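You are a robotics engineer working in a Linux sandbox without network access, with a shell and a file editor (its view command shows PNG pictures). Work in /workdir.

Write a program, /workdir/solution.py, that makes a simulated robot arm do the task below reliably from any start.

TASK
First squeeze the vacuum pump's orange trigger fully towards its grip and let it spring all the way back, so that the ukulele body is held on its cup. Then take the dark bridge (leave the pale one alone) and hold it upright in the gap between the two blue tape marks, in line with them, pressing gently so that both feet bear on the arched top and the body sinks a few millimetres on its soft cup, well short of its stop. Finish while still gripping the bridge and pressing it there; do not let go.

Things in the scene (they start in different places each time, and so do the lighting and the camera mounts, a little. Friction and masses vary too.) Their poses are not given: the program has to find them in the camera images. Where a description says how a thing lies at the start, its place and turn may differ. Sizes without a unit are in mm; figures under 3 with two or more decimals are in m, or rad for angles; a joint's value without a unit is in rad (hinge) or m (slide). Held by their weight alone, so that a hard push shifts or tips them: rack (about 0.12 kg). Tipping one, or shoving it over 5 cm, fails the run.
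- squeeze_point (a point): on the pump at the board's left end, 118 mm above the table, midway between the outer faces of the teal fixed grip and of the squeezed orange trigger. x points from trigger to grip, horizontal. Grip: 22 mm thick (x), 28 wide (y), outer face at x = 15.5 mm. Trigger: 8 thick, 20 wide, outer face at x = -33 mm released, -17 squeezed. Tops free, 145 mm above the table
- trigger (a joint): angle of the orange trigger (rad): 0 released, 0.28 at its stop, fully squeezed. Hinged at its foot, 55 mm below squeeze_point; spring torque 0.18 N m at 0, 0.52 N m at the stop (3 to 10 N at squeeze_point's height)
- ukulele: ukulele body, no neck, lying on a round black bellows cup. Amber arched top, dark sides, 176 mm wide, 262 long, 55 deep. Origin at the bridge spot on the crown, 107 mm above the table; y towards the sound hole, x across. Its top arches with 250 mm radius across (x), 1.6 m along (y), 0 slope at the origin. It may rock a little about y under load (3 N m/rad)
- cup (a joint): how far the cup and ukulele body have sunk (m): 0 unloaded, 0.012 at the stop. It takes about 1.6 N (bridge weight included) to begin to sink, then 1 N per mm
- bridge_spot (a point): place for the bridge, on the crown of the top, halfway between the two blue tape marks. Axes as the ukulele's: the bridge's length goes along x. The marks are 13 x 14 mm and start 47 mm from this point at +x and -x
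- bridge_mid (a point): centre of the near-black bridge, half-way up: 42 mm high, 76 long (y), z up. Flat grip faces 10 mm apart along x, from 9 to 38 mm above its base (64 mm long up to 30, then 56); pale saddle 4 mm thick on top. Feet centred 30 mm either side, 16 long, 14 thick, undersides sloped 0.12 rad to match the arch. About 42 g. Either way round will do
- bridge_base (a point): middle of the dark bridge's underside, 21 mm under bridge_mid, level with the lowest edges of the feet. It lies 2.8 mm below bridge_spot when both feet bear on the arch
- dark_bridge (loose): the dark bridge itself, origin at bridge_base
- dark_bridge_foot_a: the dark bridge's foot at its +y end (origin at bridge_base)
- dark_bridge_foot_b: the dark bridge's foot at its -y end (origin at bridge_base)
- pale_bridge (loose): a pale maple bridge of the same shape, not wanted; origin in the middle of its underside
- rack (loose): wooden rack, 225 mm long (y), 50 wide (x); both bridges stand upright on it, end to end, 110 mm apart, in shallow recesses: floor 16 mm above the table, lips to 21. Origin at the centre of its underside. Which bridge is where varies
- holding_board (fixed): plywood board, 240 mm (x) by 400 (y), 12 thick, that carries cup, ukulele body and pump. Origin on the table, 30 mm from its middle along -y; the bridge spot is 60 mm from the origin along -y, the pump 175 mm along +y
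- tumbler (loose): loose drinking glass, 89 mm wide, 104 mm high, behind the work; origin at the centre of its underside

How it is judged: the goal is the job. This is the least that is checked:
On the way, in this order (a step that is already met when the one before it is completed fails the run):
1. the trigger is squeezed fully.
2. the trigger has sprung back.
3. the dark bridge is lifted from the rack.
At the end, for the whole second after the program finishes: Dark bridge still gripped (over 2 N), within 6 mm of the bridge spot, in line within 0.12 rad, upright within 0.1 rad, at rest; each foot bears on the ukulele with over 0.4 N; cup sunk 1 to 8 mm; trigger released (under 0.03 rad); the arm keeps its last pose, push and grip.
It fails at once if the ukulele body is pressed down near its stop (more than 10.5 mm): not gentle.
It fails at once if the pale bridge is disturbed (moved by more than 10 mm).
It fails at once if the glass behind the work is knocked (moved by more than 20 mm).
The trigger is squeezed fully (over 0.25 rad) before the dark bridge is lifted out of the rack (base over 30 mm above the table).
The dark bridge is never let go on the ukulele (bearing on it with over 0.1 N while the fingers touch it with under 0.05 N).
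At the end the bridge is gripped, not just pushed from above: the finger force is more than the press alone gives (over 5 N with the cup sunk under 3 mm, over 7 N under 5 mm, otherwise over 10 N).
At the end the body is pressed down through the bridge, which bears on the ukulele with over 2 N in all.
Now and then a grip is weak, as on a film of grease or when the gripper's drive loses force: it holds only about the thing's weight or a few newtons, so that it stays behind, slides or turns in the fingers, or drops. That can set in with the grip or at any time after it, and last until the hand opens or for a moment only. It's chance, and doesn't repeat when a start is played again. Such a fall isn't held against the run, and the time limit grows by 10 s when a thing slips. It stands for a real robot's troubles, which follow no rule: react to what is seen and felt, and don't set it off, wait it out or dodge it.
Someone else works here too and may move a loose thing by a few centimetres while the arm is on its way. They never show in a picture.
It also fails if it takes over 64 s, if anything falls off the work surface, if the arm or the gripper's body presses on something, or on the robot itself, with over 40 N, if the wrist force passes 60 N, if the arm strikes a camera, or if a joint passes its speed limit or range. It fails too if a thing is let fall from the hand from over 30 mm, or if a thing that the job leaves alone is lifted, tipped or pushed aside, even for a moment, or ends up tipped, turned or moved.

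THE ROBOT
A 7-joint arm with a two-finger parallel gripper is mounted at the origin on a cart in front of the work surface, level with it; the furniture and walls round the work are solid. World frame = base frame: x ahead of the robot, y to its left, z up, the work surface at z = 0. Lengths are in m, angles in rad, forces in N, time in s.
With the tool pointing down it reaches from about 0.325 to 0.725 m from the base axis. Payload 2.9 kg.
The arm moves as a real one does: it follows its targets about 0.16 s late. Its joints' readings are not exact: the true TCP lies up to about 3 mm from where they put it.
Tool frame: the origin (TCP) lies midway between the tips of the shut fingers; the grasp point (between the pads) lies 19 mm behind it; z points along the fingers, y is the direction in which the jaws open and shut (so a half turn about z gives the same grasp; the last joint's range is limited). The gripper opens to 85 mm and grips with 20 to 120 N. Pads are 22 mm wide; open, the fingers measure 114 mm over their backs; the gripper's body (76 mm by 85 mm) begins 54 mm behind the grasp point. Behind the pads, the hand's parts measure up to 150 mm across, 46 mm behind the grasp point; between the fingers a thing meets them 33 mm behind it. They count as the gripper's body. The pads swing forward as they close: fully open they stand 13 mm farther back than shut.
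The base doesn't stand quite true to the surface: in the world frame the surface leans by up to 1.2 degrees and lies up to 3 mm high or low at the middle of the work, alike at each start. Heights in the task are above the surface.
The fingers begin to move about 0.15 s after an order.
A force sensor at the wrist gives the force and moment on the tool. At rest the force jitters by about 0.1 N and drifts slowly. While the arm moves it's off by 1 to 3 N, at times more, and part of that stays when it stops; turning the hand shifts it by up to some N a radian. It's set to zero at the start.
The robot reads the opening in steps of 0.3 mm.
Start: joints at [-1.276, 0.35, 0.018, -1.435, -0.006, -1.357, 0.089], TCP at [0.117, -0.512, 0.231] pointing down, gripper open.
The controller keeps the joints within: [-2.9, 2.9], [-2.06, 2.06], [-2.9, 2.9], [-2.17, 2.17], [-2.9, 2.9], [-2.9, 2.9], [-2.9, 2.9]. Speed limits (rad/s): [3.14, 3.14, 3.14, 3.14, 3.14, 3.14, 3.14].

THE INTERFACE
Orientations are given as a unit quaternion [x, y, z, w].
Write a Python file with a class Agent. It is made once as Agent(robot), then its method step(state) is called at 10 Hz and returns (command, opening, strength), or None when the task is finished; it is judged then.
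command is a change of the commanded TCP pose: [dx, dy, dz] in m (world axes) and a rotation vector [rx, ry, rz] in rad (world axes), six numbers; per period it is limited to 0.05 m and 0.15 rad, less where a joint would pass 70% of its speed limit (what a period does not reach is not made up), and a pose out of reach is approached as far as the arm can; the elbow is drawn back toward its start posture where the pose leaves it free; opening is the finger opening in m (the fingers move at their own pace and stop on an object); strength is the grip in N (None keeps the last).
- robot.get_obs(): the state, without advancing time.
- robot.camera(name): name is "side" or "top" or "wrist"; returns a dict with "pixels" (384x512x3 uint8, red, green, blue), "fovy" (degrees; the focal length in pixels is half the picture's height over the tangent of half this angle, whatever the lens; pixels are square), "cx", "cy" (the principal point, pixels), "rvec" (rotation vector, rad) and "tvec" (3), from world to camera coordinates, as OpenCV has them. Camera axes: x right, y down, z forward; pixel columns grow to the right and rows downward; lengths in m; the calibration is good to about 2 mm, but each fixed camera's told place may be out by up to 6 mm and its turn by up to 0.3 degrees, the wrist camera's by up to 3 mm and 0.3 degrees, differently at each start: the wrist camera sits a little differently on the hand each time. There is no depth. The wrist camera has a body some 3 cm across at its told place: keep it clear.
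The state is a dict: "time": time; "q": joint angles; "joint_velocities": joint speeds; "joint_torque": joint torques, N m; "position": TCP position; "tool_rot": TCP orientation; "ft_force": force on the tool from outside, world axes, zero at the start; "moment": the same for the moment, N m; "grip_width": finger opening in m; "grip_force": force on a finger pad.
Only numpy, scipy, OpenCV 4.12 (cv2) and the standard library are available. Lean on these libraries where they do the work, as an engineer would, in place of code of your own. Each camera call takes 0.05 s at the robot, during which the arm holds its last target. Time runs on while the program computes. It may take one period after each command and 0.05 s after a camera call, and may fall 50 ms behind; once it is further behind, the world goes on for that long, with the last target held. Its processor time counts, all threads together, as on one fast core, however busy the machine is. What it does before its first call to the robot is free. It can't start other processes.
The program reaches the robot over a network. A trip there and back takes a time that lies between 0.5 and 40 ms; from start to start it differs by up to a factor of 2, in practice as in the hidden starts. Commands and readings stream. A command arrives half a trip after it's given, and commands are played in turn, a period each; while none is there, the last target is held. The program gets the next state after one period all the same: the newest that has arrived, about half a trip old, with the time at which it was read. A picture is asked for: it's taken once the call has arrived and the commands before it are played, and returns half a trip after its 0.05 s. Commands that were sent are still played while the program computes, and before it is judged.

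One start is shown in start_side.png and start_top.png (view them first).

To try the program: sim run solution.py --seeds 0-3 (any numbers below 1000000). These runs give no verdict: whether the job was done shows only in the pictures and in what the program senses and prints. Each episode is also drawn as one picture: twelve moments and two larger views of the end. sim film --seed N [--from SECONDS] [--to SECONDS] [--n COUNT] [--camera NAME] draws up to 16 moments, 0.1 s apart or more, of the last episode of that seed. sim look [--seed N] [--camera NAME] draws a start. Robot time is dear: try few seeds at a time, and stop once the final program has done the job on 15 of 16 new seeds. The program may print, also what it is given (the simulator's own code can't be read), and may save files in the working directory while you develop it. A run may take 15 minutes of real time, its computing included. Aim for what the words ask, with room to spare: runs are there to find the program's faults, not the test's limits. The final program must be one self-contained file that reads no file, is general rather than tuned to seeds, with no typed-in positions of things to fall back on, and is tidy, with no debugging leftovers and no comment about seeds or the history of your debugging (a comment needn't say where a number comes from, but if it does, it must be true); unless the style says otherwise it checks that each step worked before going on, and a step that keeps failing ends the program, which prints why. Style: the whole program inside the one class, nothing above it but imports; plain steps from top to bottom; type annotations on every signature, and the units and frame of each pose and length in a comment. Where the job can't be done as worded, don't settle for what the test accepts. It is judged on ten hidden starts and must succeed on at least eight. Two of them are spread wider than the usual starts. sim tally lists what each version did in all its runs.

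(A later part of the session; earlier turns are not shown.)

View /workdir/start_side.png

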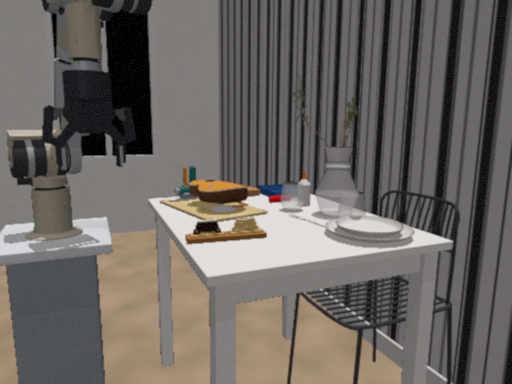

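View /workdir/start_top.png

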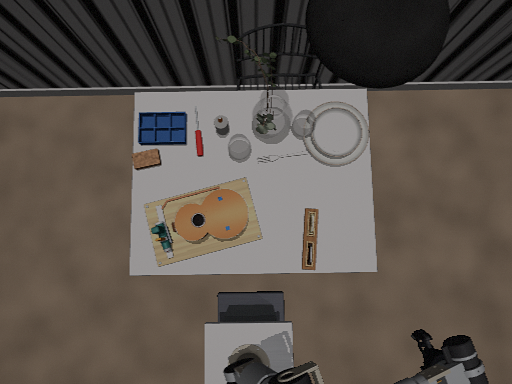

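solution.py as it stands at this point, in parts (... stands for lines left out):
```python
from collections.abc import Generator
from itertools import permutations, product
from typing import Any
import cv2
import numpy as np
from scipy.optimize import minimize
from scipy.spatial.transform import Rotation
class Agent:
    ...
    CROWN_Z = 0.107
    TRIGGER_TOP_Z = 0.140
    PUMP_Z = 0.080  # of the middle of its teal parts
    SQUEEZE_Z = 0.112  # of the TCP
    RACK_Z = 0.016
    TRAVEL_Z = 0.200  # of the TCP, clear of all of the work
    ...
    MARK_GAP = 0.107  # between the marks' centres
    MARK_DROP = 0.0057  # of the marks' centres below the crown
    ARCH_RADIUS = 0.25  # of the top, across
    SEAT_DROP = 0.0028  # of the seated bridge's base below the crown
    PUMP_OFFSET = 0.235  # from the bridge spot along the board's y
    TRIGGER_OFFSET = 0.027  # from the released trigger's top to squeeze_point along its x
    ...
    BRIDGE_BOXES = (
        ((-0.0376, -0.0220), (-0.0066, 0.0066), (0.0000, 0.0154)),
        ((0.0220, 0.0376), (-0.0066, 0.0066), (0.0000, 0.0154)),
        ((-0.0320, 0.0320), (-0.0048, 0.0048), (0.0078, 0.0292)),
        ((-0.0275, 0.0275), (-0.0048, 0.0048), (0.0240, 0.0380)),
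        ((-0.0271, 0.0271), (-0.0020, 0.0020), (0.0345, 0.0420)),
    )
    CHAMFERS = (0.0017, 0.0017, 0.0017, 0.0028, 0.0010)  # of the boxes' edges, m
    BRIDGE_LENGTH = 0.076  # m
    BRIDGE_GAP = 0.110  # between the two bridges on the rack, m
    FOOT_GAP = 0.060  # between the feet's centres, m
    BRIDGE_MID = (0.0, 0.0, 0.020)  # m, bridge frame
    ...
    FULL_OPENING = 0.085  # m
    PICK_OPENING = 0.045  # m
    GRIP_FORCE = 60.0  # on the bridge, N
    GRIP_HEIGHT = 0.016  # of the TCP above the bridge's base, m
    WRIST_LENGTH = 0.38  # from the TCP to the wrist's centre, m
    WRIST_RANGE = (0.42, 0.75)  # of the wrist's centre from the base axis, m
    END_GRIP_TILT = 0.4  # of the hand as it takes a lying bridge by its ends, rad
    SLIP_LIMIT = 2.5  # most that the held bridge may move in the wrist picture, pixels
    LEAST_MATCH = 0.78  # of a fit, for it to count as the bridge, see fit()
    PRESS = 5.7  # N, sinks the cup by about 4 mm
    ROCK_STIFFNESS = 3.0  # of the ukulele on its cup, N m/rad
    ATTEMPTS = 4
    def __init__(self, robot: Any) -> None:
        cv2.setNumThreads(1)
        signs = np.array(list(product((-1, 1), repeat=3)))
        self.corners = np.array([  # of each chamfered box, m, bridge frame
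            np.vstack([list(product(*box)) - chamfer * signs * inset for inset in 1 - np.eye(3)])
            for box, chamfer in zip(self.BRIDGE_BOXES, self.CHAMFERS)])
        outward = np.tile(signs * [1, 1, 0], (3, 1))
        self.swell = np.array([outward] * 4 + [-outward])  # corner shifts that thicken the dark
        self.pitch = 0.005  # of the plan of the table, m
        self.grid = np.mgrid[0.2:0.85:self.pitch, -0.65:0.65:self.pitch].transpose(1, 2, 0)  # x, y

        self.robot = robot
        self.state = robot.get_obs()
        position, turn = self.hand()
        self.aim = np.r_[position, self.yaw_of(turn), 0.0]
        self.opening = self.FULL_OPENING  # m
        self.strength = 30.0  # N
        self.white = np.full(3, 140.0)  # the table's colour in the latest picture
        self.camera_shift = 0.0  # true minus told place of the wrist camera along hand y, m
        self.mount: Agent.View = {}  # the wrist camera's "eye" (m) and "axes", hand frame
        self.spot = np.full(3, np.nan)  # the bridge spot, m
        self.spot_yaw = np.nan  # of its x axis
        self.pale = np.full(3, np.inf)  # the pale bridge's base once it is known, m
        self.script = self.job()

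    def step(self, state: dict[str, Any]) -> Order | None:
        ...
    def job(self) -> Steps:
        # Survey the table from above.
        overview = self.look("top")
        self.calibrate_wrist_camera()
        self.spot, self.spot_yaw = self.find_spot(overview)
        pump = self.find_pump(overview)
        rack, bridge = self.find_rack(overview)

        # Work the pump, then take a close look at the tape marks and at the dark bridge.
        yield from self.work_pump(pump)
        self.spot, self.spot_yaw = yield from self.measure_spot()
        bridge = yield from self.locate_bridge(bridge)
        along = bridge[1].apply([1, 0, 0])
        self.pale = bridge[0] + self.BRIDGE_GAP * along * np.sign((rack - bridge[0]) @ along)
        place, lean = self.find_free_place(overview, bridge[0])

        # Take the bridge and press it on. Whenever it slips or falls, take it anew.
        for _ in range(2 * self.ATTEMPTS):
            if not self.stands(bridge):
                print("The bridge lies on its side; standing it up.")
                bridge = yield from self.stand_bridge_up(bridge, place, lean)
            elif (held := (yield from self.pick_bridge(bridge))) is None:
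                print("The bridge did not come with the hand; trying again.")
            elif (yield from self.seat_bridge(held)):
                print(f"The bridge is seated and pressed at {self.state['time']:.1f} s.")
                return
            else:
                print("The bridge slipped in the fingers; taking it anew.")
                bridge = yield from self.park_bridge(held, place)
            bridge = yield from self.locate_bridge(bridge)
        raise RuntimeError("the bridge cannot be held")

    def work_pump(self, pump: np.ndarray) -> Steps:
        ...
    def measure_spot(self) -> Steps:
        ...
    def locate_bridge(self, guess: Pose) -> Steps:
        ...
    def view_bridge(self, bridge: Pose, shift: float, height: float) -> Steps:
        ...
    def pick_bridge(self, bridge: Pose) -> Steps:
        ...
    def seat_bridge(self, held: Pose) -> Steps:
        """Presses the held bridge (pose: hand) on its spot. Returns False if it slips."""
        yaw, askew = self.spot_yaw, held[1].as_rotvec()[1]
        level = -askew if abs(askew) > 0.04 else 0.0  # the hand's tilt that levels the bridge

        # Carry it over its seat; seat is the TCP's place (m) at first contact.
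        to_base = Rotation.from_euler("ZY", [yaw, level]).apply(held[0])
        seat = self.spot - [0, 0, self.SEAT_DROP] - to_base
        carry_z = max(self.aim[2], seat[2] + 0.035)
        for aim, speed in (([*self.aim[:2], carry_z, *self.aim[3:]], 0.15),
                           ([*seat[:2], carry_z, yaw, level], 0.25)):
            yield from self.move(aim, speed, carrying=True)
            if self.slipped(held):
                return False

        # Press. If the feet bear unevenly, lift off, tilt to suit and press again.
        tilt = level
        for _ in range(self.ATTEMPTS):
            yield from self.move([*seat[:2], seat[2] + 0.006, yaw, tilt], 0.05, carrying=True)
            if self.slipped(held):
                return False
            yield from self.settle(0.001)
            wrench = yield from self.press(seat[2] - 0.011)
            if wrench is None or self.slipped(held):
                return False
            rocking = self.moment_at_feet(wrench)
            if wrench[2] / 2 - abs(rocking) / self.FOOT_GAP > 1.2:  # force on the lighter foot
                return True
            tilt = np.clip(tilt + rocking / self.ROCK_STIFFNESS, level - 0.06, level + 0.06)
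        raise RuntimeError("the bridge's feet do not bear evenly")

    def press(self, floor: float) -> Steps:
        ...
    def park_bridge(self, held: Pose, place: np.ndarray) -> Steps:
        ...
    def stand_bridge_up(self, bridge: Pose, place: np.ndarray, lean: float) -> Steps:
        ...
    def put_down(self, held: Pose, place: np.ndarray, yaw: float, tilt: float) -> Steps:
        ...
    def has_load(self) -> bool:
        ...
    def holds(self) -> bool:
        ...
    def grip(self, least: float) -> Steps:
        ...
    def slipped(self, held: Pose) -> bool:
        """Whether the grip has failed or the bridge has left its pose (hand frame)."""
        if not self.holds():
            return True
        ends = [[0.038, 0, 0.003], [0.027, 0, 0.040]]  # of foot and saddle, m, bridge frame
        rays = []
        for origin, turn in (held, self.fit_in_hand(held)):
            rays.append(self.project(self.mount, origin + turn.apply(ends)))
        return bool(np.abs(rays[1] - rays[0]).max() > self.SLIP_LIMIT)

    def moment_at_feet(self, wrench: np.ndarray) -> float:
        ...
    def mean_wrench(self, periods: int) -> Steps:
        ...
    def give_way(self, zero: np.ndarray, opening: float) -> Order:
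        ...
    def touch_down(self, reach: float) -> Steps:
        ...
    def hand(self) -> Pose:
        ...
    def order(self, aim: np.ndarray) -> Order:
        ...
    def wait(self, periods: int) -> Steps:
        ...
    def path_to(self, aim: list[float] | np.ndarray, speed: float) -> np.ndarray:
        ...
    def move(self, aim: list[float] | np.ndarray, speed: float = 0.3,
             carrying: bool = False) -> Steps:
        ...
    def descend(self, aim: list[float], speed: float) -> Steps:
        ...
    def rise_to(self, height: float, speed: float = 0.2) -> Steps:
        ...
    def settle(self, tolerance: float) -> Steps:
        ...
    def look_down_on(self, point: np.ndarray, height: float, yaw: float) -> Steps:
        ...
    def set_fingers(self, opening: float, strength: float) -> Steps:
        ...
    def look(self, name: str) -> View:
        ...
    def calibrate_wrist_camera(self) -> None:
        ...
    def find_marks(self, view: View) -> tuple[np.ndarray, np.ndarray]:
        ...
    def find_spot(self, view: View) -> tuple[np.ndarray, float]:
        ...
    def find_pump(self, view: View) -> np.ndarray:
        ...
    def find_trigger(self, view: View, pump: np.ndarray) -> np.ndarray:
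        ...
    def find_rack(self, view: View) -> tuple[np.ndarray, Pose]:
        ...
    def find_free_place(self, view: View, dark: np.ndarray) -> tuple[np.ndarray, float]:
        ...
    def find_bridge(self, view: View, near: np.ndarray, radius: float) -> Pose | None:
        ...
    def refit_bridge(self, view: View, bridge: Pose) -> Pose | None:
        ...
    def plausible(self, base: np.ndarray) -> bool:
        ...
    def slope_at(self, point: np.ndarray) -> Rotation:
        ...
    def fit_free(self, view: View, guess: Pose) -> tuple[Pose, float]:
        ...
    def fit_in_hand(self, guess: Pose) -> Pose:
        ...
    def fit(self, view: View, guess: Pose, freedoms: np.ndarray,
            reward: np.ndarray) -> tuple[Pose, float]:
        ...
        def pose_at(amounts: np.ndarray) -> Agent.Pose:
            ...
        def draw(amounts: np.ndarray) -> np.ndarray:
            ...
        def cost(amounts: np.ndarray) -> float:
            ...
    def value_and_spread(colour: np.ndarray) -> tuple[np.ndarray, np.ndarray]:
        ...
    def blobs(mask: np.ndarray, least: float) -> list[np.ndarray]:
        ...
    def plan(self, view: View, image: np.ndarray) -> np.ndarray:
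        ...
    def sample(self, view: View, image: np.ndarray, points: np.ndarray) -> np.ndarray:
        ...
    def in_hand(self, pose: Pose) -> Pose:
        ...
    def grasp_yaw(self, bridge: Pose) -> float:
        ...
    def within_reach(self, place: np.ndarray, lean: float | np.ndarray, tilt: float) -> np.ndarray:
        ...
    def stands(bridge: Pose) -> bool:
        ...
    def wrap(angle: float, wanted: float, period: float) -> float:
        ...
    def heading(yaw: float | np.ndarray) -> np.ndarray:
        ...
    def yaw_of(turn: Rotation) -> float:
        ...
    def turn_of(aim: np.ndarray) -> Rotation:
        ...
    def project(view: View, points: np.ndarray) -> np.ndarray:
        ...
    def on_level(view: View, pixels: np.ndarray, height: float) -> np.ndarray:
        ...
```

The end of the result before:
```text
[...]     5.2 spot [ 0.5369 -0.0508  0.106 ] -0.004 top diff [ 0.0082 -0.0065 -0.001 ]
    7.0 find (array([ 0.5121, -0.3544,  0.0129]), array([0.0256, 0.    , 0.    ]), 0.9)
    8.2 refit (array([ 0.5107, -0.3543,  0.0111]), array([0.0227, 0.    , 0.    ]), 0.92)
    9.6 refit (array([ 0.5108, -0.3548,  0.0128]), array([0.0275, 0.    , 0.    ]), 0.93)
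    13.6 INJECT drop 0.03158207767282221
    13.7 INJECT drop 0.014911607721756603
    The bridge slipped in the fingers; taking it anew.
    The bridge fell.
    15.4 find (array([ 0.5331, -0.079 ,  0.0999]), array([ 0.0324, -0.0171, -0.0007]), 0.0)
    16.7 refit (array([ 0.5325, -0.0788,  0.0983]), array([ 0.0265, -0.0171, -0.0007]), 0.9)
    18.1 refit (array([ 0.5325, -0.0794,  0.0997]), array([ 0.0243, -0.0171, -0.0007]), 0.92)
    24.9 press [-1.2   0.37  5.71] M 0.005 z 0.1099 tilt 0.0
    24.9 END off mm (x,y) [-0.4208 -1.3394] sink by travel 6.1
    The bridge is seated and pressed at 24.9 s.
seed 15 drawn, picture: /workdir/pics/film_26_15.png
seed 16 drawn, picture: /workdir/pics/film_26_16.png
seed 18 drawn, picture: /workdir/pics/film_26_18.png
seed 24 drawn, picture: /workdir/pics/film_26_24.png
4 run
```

```bash
cd /workdir; python3 - <<'E'
s=open('solution.py').read()
def rep(a,b,n=1):
    global s
    assert s.count(a)==n,a
    s=s.replace(a,b)
rep('''            if wrench[2] / 2 - abs(rocking) / self.FOOT_GAP > 1.2:  # force on the lighter foot
                return True
''','''            lighter_foot = wrench[2] / 2 - abs(rocking) / self.FOOT_GAP  # N
            miss = np.linalg.norm((self.state["position"] - seat)[:2])  # m
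            if lighter_foot > 1.2 and miss < 0.003:
                print(f"The bridge is pressed on with {wrench[2]:.1f} N, {lighter_foot:.1f} N of it "
                      f"on the lighter foot, {1000 * miss:.1f} mm from its spot.")
                return True
''')
rep('''                print(f"The bridge is seated and pressed at {self.state['time']:.1f} s.")
''','')
rep("the bridge's feet do not bear evenly","the bridge does not come to bear evenly on its spot")
rep("# Press. If the feet bear unevenly, lift off, tilt to suit and press again.","# Press. If it is off its spot or bears unevenly, lift off, tilt to suit and press again.")
rep('''        rays = []
        for origin, turn in (held, self.fit_in_hand(held)):
            rays.append(self.project(self.mount, origin + turn.apply(ends)))
        return bool(np.abs(rays[1] - rays[0]).max() > self.SLIP_LIMIT)''','''        before, now = (self.project(self.mount, origin + turn.apply(ends))
                       for origin, turn in (held, self.fit_in_hand(held)))
        return bool(np.abs(now - before).max() > self.SLIP_LIMIT)''')
rep('''        self.mount: Agent.View = {}  # the wrist camera's "eye" (m) and "axes", hand frame''','''        self.mount: Agent.View = {}  # the wrist camera as in a view, but posed in the hand frame''')
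open('solution.py','w').write(s)
E
sed -n 60,330p solution.py; awk 'length>102' solution.py; wc -l solution.py
```

```text
    END_GRIP_TILT = 0.4  # of the hand as it takes a lying bridge by its ends, rad
    SLIP_LIMIT = 2.5  # most that the held bridge may move in the wrist picture, pixels
    LEAST_MATCH = 0.78  # of a fit, for it to count as the bridge, see fit()
    PRESS = 5.7  # N, sinks the cup by about 4 mm
    ROCK_STIFFNESS = 3.0  # of the ukulele on its cup, N m/rad
    ATTEMPTS = 4

    def __init__(self, robot: Any) -> None:
        cv2.setNumThreads(1)
        signs = np.array(list(product((-1, 1), repeat=3)))
        self.corners = np.array([  # of each chamfered box, m, bridge frame
            np.vstack([list(product(*box)) - chamfer * signs * inset for inset in 1 - np.eye(3)])
            for box, chamfer in zip(self.BRIDGE_BOXES, self.CHAMFERS)])
        outward = np.tile(signs * [1, 1, 0], (3, 1))
        self.swell = np.array([outward] * 4 + [-outward])  # corner shifts that thicken the dark
        self.pitch = 0.005  # of the plan of the table, m
        self.grid = np.mgrid[0.2:0.85:self.pitch, -0.65:0.65:self.pitch].transpose(1, 2, 0)  # x, y

        self.robot = robot
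        self.state = robot.get_obs()
        position, turn = self.hand()
        self.aim = np.r_[position, self.yaw_of(turn), 0.0]
        self.opening = self.FULL_OPENING  # m
        self.strength = 30.0  # N
        self.white = np.full(3, 140.0)  # the table's colour in the latest picture
        self.camera_shift = 0.0  # true minus told place of the wrist camera along hand y, m
        self.mount: Agent.View = {}  # the wrist camera as in a view, but posed in the hand frame
        self.spot = np.full(3, np.nan)  # the bridge spot, m
        self.spot_yaw = np.nan  # of its x axis
        self.pale = np.full(3, np.inf)  # the pale bridge's base once it is known, m
        self.script = self.job()

    def step(self, state: dict[str, Any]) -> Order | None:
        self.state = state
        try:
            return next(self.script, None)
        except RuntimeError as reason:
            print(f"Gave up at {state['time']:.1f} s: {reason}.")
            return None

    # ------------------------------------------------------------------ the job

    def job(self) -> Steps:
        # Survey the table from above.
        overview = self.look("top")
        self.calibrate_wrist_camera()
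        self.spot, self.spot_yaw = self.find_spot(overview)
        pump = self.find_pump(overview)
        rack, bridge = self.find_rack(overview)

        # Work the pump, then take a close look at the tape marks and at the dark bridge.
        yield from self.work_pump(pump)
        self.spot, self.spot_yaw = yield from self.measure_spot()
        bridge = yield from self.locate_bridge(bridge)
        along = bridge[1].apply([1, 0, 0])
        self.pale = bridge[0] + self.BRIDGE_GAP * along * np.sign((rack - bridge[0]) @ along)
        place, lean = self.find_free_place(overview, bridge[0])

        # Take the bridge and press it on. Whenever it slips or falls, take it anew.
        for _ in range(2 * self.ATTEMPTS):
            if not self.stands(bridge):
                print("The bridge lies on its side; standing it up.")
                bridge = yield from self.stand_bridge_up(bridge, place, lean)
            elif (held := (yield from self.pick_bridge(bridge))) is None:
                print("The bridge did not come with the hand; trying again.")
            elif (yield from self.seat_bridge(held)):
                return
            else:
                print("The bridge slipped in the fingers; taking it anew.")
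                bridge = yield from self.park_bridge(held, place)
            bridge = yield from self.locate_bridge(bridge)
        raise RuntimeError("the bridge cannot be held")

    def work_pump(self, pump: np.ndarray) -> Steps:
        """Squeezes the trigger to its stop and lets it back. pump: its rough place (m)."""
        along = self.heading(self.spot_yaw)  # from trigger to grip
        hand_yaw = self.spot_yaw + np.pi / 2
        yield from self.look_down_on(pump - 0.015 * along, self.TRAVEL_Z, hand_yaw)
        lookout = self.aim
        released = self.find_trigger(self.look("wrist"), pump)
        centre = released + self.TRIGGER_OFFSET * along  # over squeeze_point, m

        for _ in range(self.ATTEMPTS):
            yield from self.move([*centre[:2], self.TRAVEL_Z - 0.03, hand_yaw, 0])
            yield from self.settle(0.003)
            squeezed = False
            if (yield from self.descend([*centre[:2], self.SQUEEZE_Z, hand_yaw, 0], 0.07)):
                yield from self.settle(0.002)
                zero = self.state["ft_force"]
                for opening in [*np.linspace(0.070, 0.020, 7), *[0.020] * 5]:
                    yield self.give_way(zero, opening)
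                # At its stop the trigger bears a force well above its spring's.
                side_force = abs((self.state["ft_force"] - zero) @ along)
                squeezed = (0.027 < self.state["grip_width"] < 0.038
                            and self.state["grip_force"] - side_force / 2 > 18)
                for opening in [*np.linspace(0.040, 0.070, 3), *[self.FULL_OPENING] * 3]:
                    yield self.give_way(zero, opening)

            yield from self.rise_to(self.TRAVEL_Z - 0.02)
            yield from self.move(lookout)
            yield from self.wait(2)
            trigger = self.find_trigger(self.look("wrist"), pump)
            if squeezed and (trigger - released) @ along < 0.004:
                return
            print("The trigger did not", "spring back." if squeezed else "reach its stop.")
            centre = trigger + self.TRIGGER_OFFSET * along
        raise RuntimeError("the pump could not be worked")

    def measure_spot(self) -> Steps:
        """Returns the bridge spot (m) and its yaw as the wrist camera sees them."""
        yaw = self.spot_yaw
        yield from self.look_down_on(self.spot + 0.03 * self.heading(yaw), self.TRAVEL_Z, yaw)
        yield from self.settle(0.003)
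        view = self.look("wrist")
        outer, inner = self.find_marks(view)
        scale = self.MARK_GAP / np.linalg.norm(outer - inner)  # their gap gives their distance
        seen = view["eye"] + scale * ((outer + inner) / 2 - view["eye"]) + [0, 0, self.MARK_DROP]
        if np.linalg.norm(seen - self.spot) > 0.035:
            raise RuntimeError("the cameras disagree about the tape marks")
        return seen, float(np.arctan2(*(outer - inner)[1::-1]))

    def locate_bridge(self, guess: Pose) -> Steps:
        """Returns the dark bridge's pose (world), looking ever wider about the guessed one."""
        self.opening = self.FULL_OPENING
        yield from self.rise_to(0.15)
        # Lookouts (m): the camera's shift along the hand's x, the TCP's height, the search radius.
        for shift, height, radius in ((0.04, 0.15, 0.16), (0.09, 0.28, 0.4), (-0.04, 0.28, 0.4)):
            view = yield from self.view_bridge(guess, shift, height)
            bridge = self.find_bridge(view, guess[0], radius)
            if bridge is not None and (height > 0.15 or np.linalg.norm(bridge[0] - guess[0]) > 0.05):
                bridge = self.refit_bridge((yield from self.view_bridge(bridge, 0.04, 0.15)), bridge)
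            if bridge is not None:
                return bridge
        raise RuntimeError("the dark bridge is not to be seen")

    def view_bridge(self, bridge: Pose, shift: float, height: float) -> Steps:
        """Returns a picture from over the bridge (pose: world), shifted (m) along the hand's x."""
        yaw = self.grasp_yaw(bridge) if self.stands(bridge) else self.wrap(self.aim[3], 0.0, np.pi)
        height = max(height, bridge[0][2] + 0.1)  # of the TCP, m
        yield from self.look_down_on(bridge[0] + shift * self.heading(yaw), height, yaw)
        return self.look("wrist")

    def pick_bridge(self, bridge: Pose) -> Steps:
        """Grips the standing bridge and lifts it a little. Returns its pose (hand) or None."""
        # Come down in stages and look again at each, as the bridge may be moved meanwhile.
        self.opening = self.PICK_OPENING
        for height, speed, tolerance in ((0.068, 0.2, 0.002), (self.GRIP_HEIGHT, 0.07, 0.001)):
            for _ in range(self.ATTEMPTS):
                yaw, up = self.grasp_yaw(bridge), bridge[1].apply([0, 0, 1])
                aim = [*(bridge[0] + height * up), yaw, np.arcsin(up @ self.heading(yaw))]
                if not (yield from self.descend(aim, speed)):
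                    return None
                yield from self.settle(tolerance)
                before, bridge = bridge, self.refit_bridge(self.look("wrist"), bridge)
                if bridge is None or not self.stands(bridge):
                    return None
                shift = np.linalg.norm((bridge[0] - before[0]) * [1, 1, 0.5])
                if shift > 0.012 and height == self.GRIP_HEIGHT:
                    return None
                if shift < 3 * tolerance:
                    break

        # Grip, and try the grip with a short lift.
        if (yield from self.grip(0.006)):
            held = self.fit_in_hand((self.in_hand(bridge)[0] * [1, 0, 1], Rotation.identity()))
            yield from self.rise_to(self.aim[2] + 0.012, 0.04)
            yield from self.wait(2)
            if not self.slipped(held):
                return held
            yield from self.touch_down(0.012)
            yield from self.set_fingers(self.PICK_OPENING, 30.0)
        return None

    def seat_bridge(self, held: Pose) -> Steps:
        """Presses the held bridge (pose: hand) on its spot. Returns False if it slips."""
        yaw, askew = self.spot_yaw, held[1].as_rotvec()[1]
        level = -askew if abs(askew) > 0.04 else 0.0  # the hand's tilt that levels the bridge

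        # Carry it over its seat; seat is the TCP's place (m) at first contact.
        to_base = Rotation.from_euler("ZY", [yaw, level]).apply(held[0])
        seat = self.spot - [0, 0, self.SEAT_DROP] - to_base
        carry_z = max(self.aim[2], seat[2] + 0.035)
        for aim, speed in (([*self.aim[:2], carry_z, *self.aim[3:]], 0.15),
                           ([*seat[:2], carry_z, yaw, level], 0.25)):
            yield from self.move(aim, speed, carrying=True)
            if self.slipped(held):
                return False

        # Press. If it is off its spot or bears unevenly, lift off, tilt to suit and press again.
        tilt = level
        for _ in range(self.ATTEMPTS):
            yield from self.move([*seat[:2], seat[2] + 0.006, yaw, tilt], 0.05, carrying=True)
            if self.slipped(held):
                return False
            yield from self.settle(0.001)
            wrench = yield from self.press(seat[2] - 0.011)
            if wrench is None or self.slipped(held):
                return False
            rocking = self.moment_at_feet(wrench)
            lighter_foot = wrench[2] / 2 - abs(rocking) / self.FOOT_GAP  # N
            miss = np.linalg.norm((self.state["position"] - seat)[:2])  # m
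            if lighter_foot > 1.2 and miss < 0.003:
                print(f"The bridge is pressed on with {wrench[2]:.1f} N, {lighter_foot:.1f} N of it "
                      f"on the lighter foot, {1000 * miss:.1f} mm from its spot.")
                return True
            tilt = np.clip(tilt + rocking / self.ROCK_STIFFNESS, level - 0.06, level + 0.06)
        raise RuntimeError("the bridge does not come to bear evenly on its spot")

    def press(self, floor: float) -> Steps:
        """Presses down on the cup, with the TCP no lower than floor (m).

        Returns the force (N) and moment (N m) of the press, or None if the force does not build up.
        """
        zero = yield from self.mean_wrench(3)
        while (force := self.state["ft_force"][2] - zero[2]) < self.PRESS - 1.5:
            if self.aim[2] < floor or not self.holds():
                return None
            if force > 1.5:
                floor = max(floor, self.state["position"][2] - 0.008)
            yield self.order(self.aim - [0, 0, 0.0007, 0, 0])
        for _ in range(self.ATTEMPTS):
            yield from self.wait(3)
            wrench = (yield from self.mean_wrench(3)) - zero
            lack = self.PRESS - wrench[2]
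            if abs(lack) < 1.0:
                return wrench
            sink = np.clip(0.0008 * lack, -0.002, 0.001)  # m
            yield self.order(np.r_[self.aim[:2], max(floor, self.aim[2] - sink), self.aim[3:]])
        return None

    # ------------------------------------------------------------------ after a slip

    def park_bridge(self, held: Pose, place: np.ndarray) -> Steps:
        """Stands the slipped bridge at a place (m) on the table. Returns its rough pose (world)."""
        self.strength = 2 * self.GRIP_FORCE
        yield from self.rise_to(place[2] + self.CROWN_Z + 0.06, 0.1)
        if self.has_load():
            held = self.fit_in_hand(held)
        tilt = np.clip(-held[1].as_rotvec()[1], -0.5, 0.5)
        return (yield from self.put_down(held, place, self.aim[3], tilt))

    def stand_bridge_up(self, bridge: Pose, place: np.ndarray, lean: float) -> Steps:
        """Takes the lying bridge (pose: world) by its ends and stands it at a place (m).

        The hand ends up leaning over towards the yaw lean. Where the arm cannot tilt the hand
        at the bridge, it only lays it the handy way round. Returns its rough pose (world).
        """
        up = bridge[1].apply([0, 0, 1])
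        azimuth = np.arctan2(bridge[0][1], bridge[0][0])
        yaw, tilt = self.wrap(np.arctan2(up[1], up[0]), azimuth, 2 * np.pi), self.END_GRIP_TILT
        end_yaw, end_tilt = lean + np.pi, tilt - np.pi / 2
        if abs(yaw - azimuth) > 2.4 or not self.within_reach(bridge[0], yaw, tilt):
            upright_yaw = self.wrap(yaw, azimuth, np.pi)
            end_yaw = np.arctan2(place[1], place[0]) + np.pi / 2 + upright_yaw - yaw
            end_yaw = self.wrap(end_yaw, 0.0, 2 * np.pi)
            yaw, tilt, end_tilt = upright_yaw, 0.0, 0.0

        # The fingertips belong level with the bridge's middle; this far apart they stand 10 mm
        # short of the TCP. They feel for what the bridge lies on, and close just above it.
        tips = bridge[0] + (0.021 if tilt else 0.015) * up  # m
        grasp = tips - Rotation.from_euler("ZY", [yaw, tilt]).apply([0, 0, 0.010])  # TCP, m
        yield from self.move([*grasp[:2], self.aim[2], yaw, tilt])
        if not (yield from self.descend([*grasp[:2], grasp[2] + 0.04, yaw, tilt], 0.15)):
            return bridge
        yield from self.settle(0.0015)
        if not (yield from self.descend([*grasp[:2], grasp[2] + 0.002, yaw, tilt], 0.05)):
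            return bridge
        yield from self.touch_down(0.03)
        yield from self.rise_to(self.aim[2] + 0.005)
        if not (yield from self.grip(0.05)):
            return bridge
843 solution.py
```

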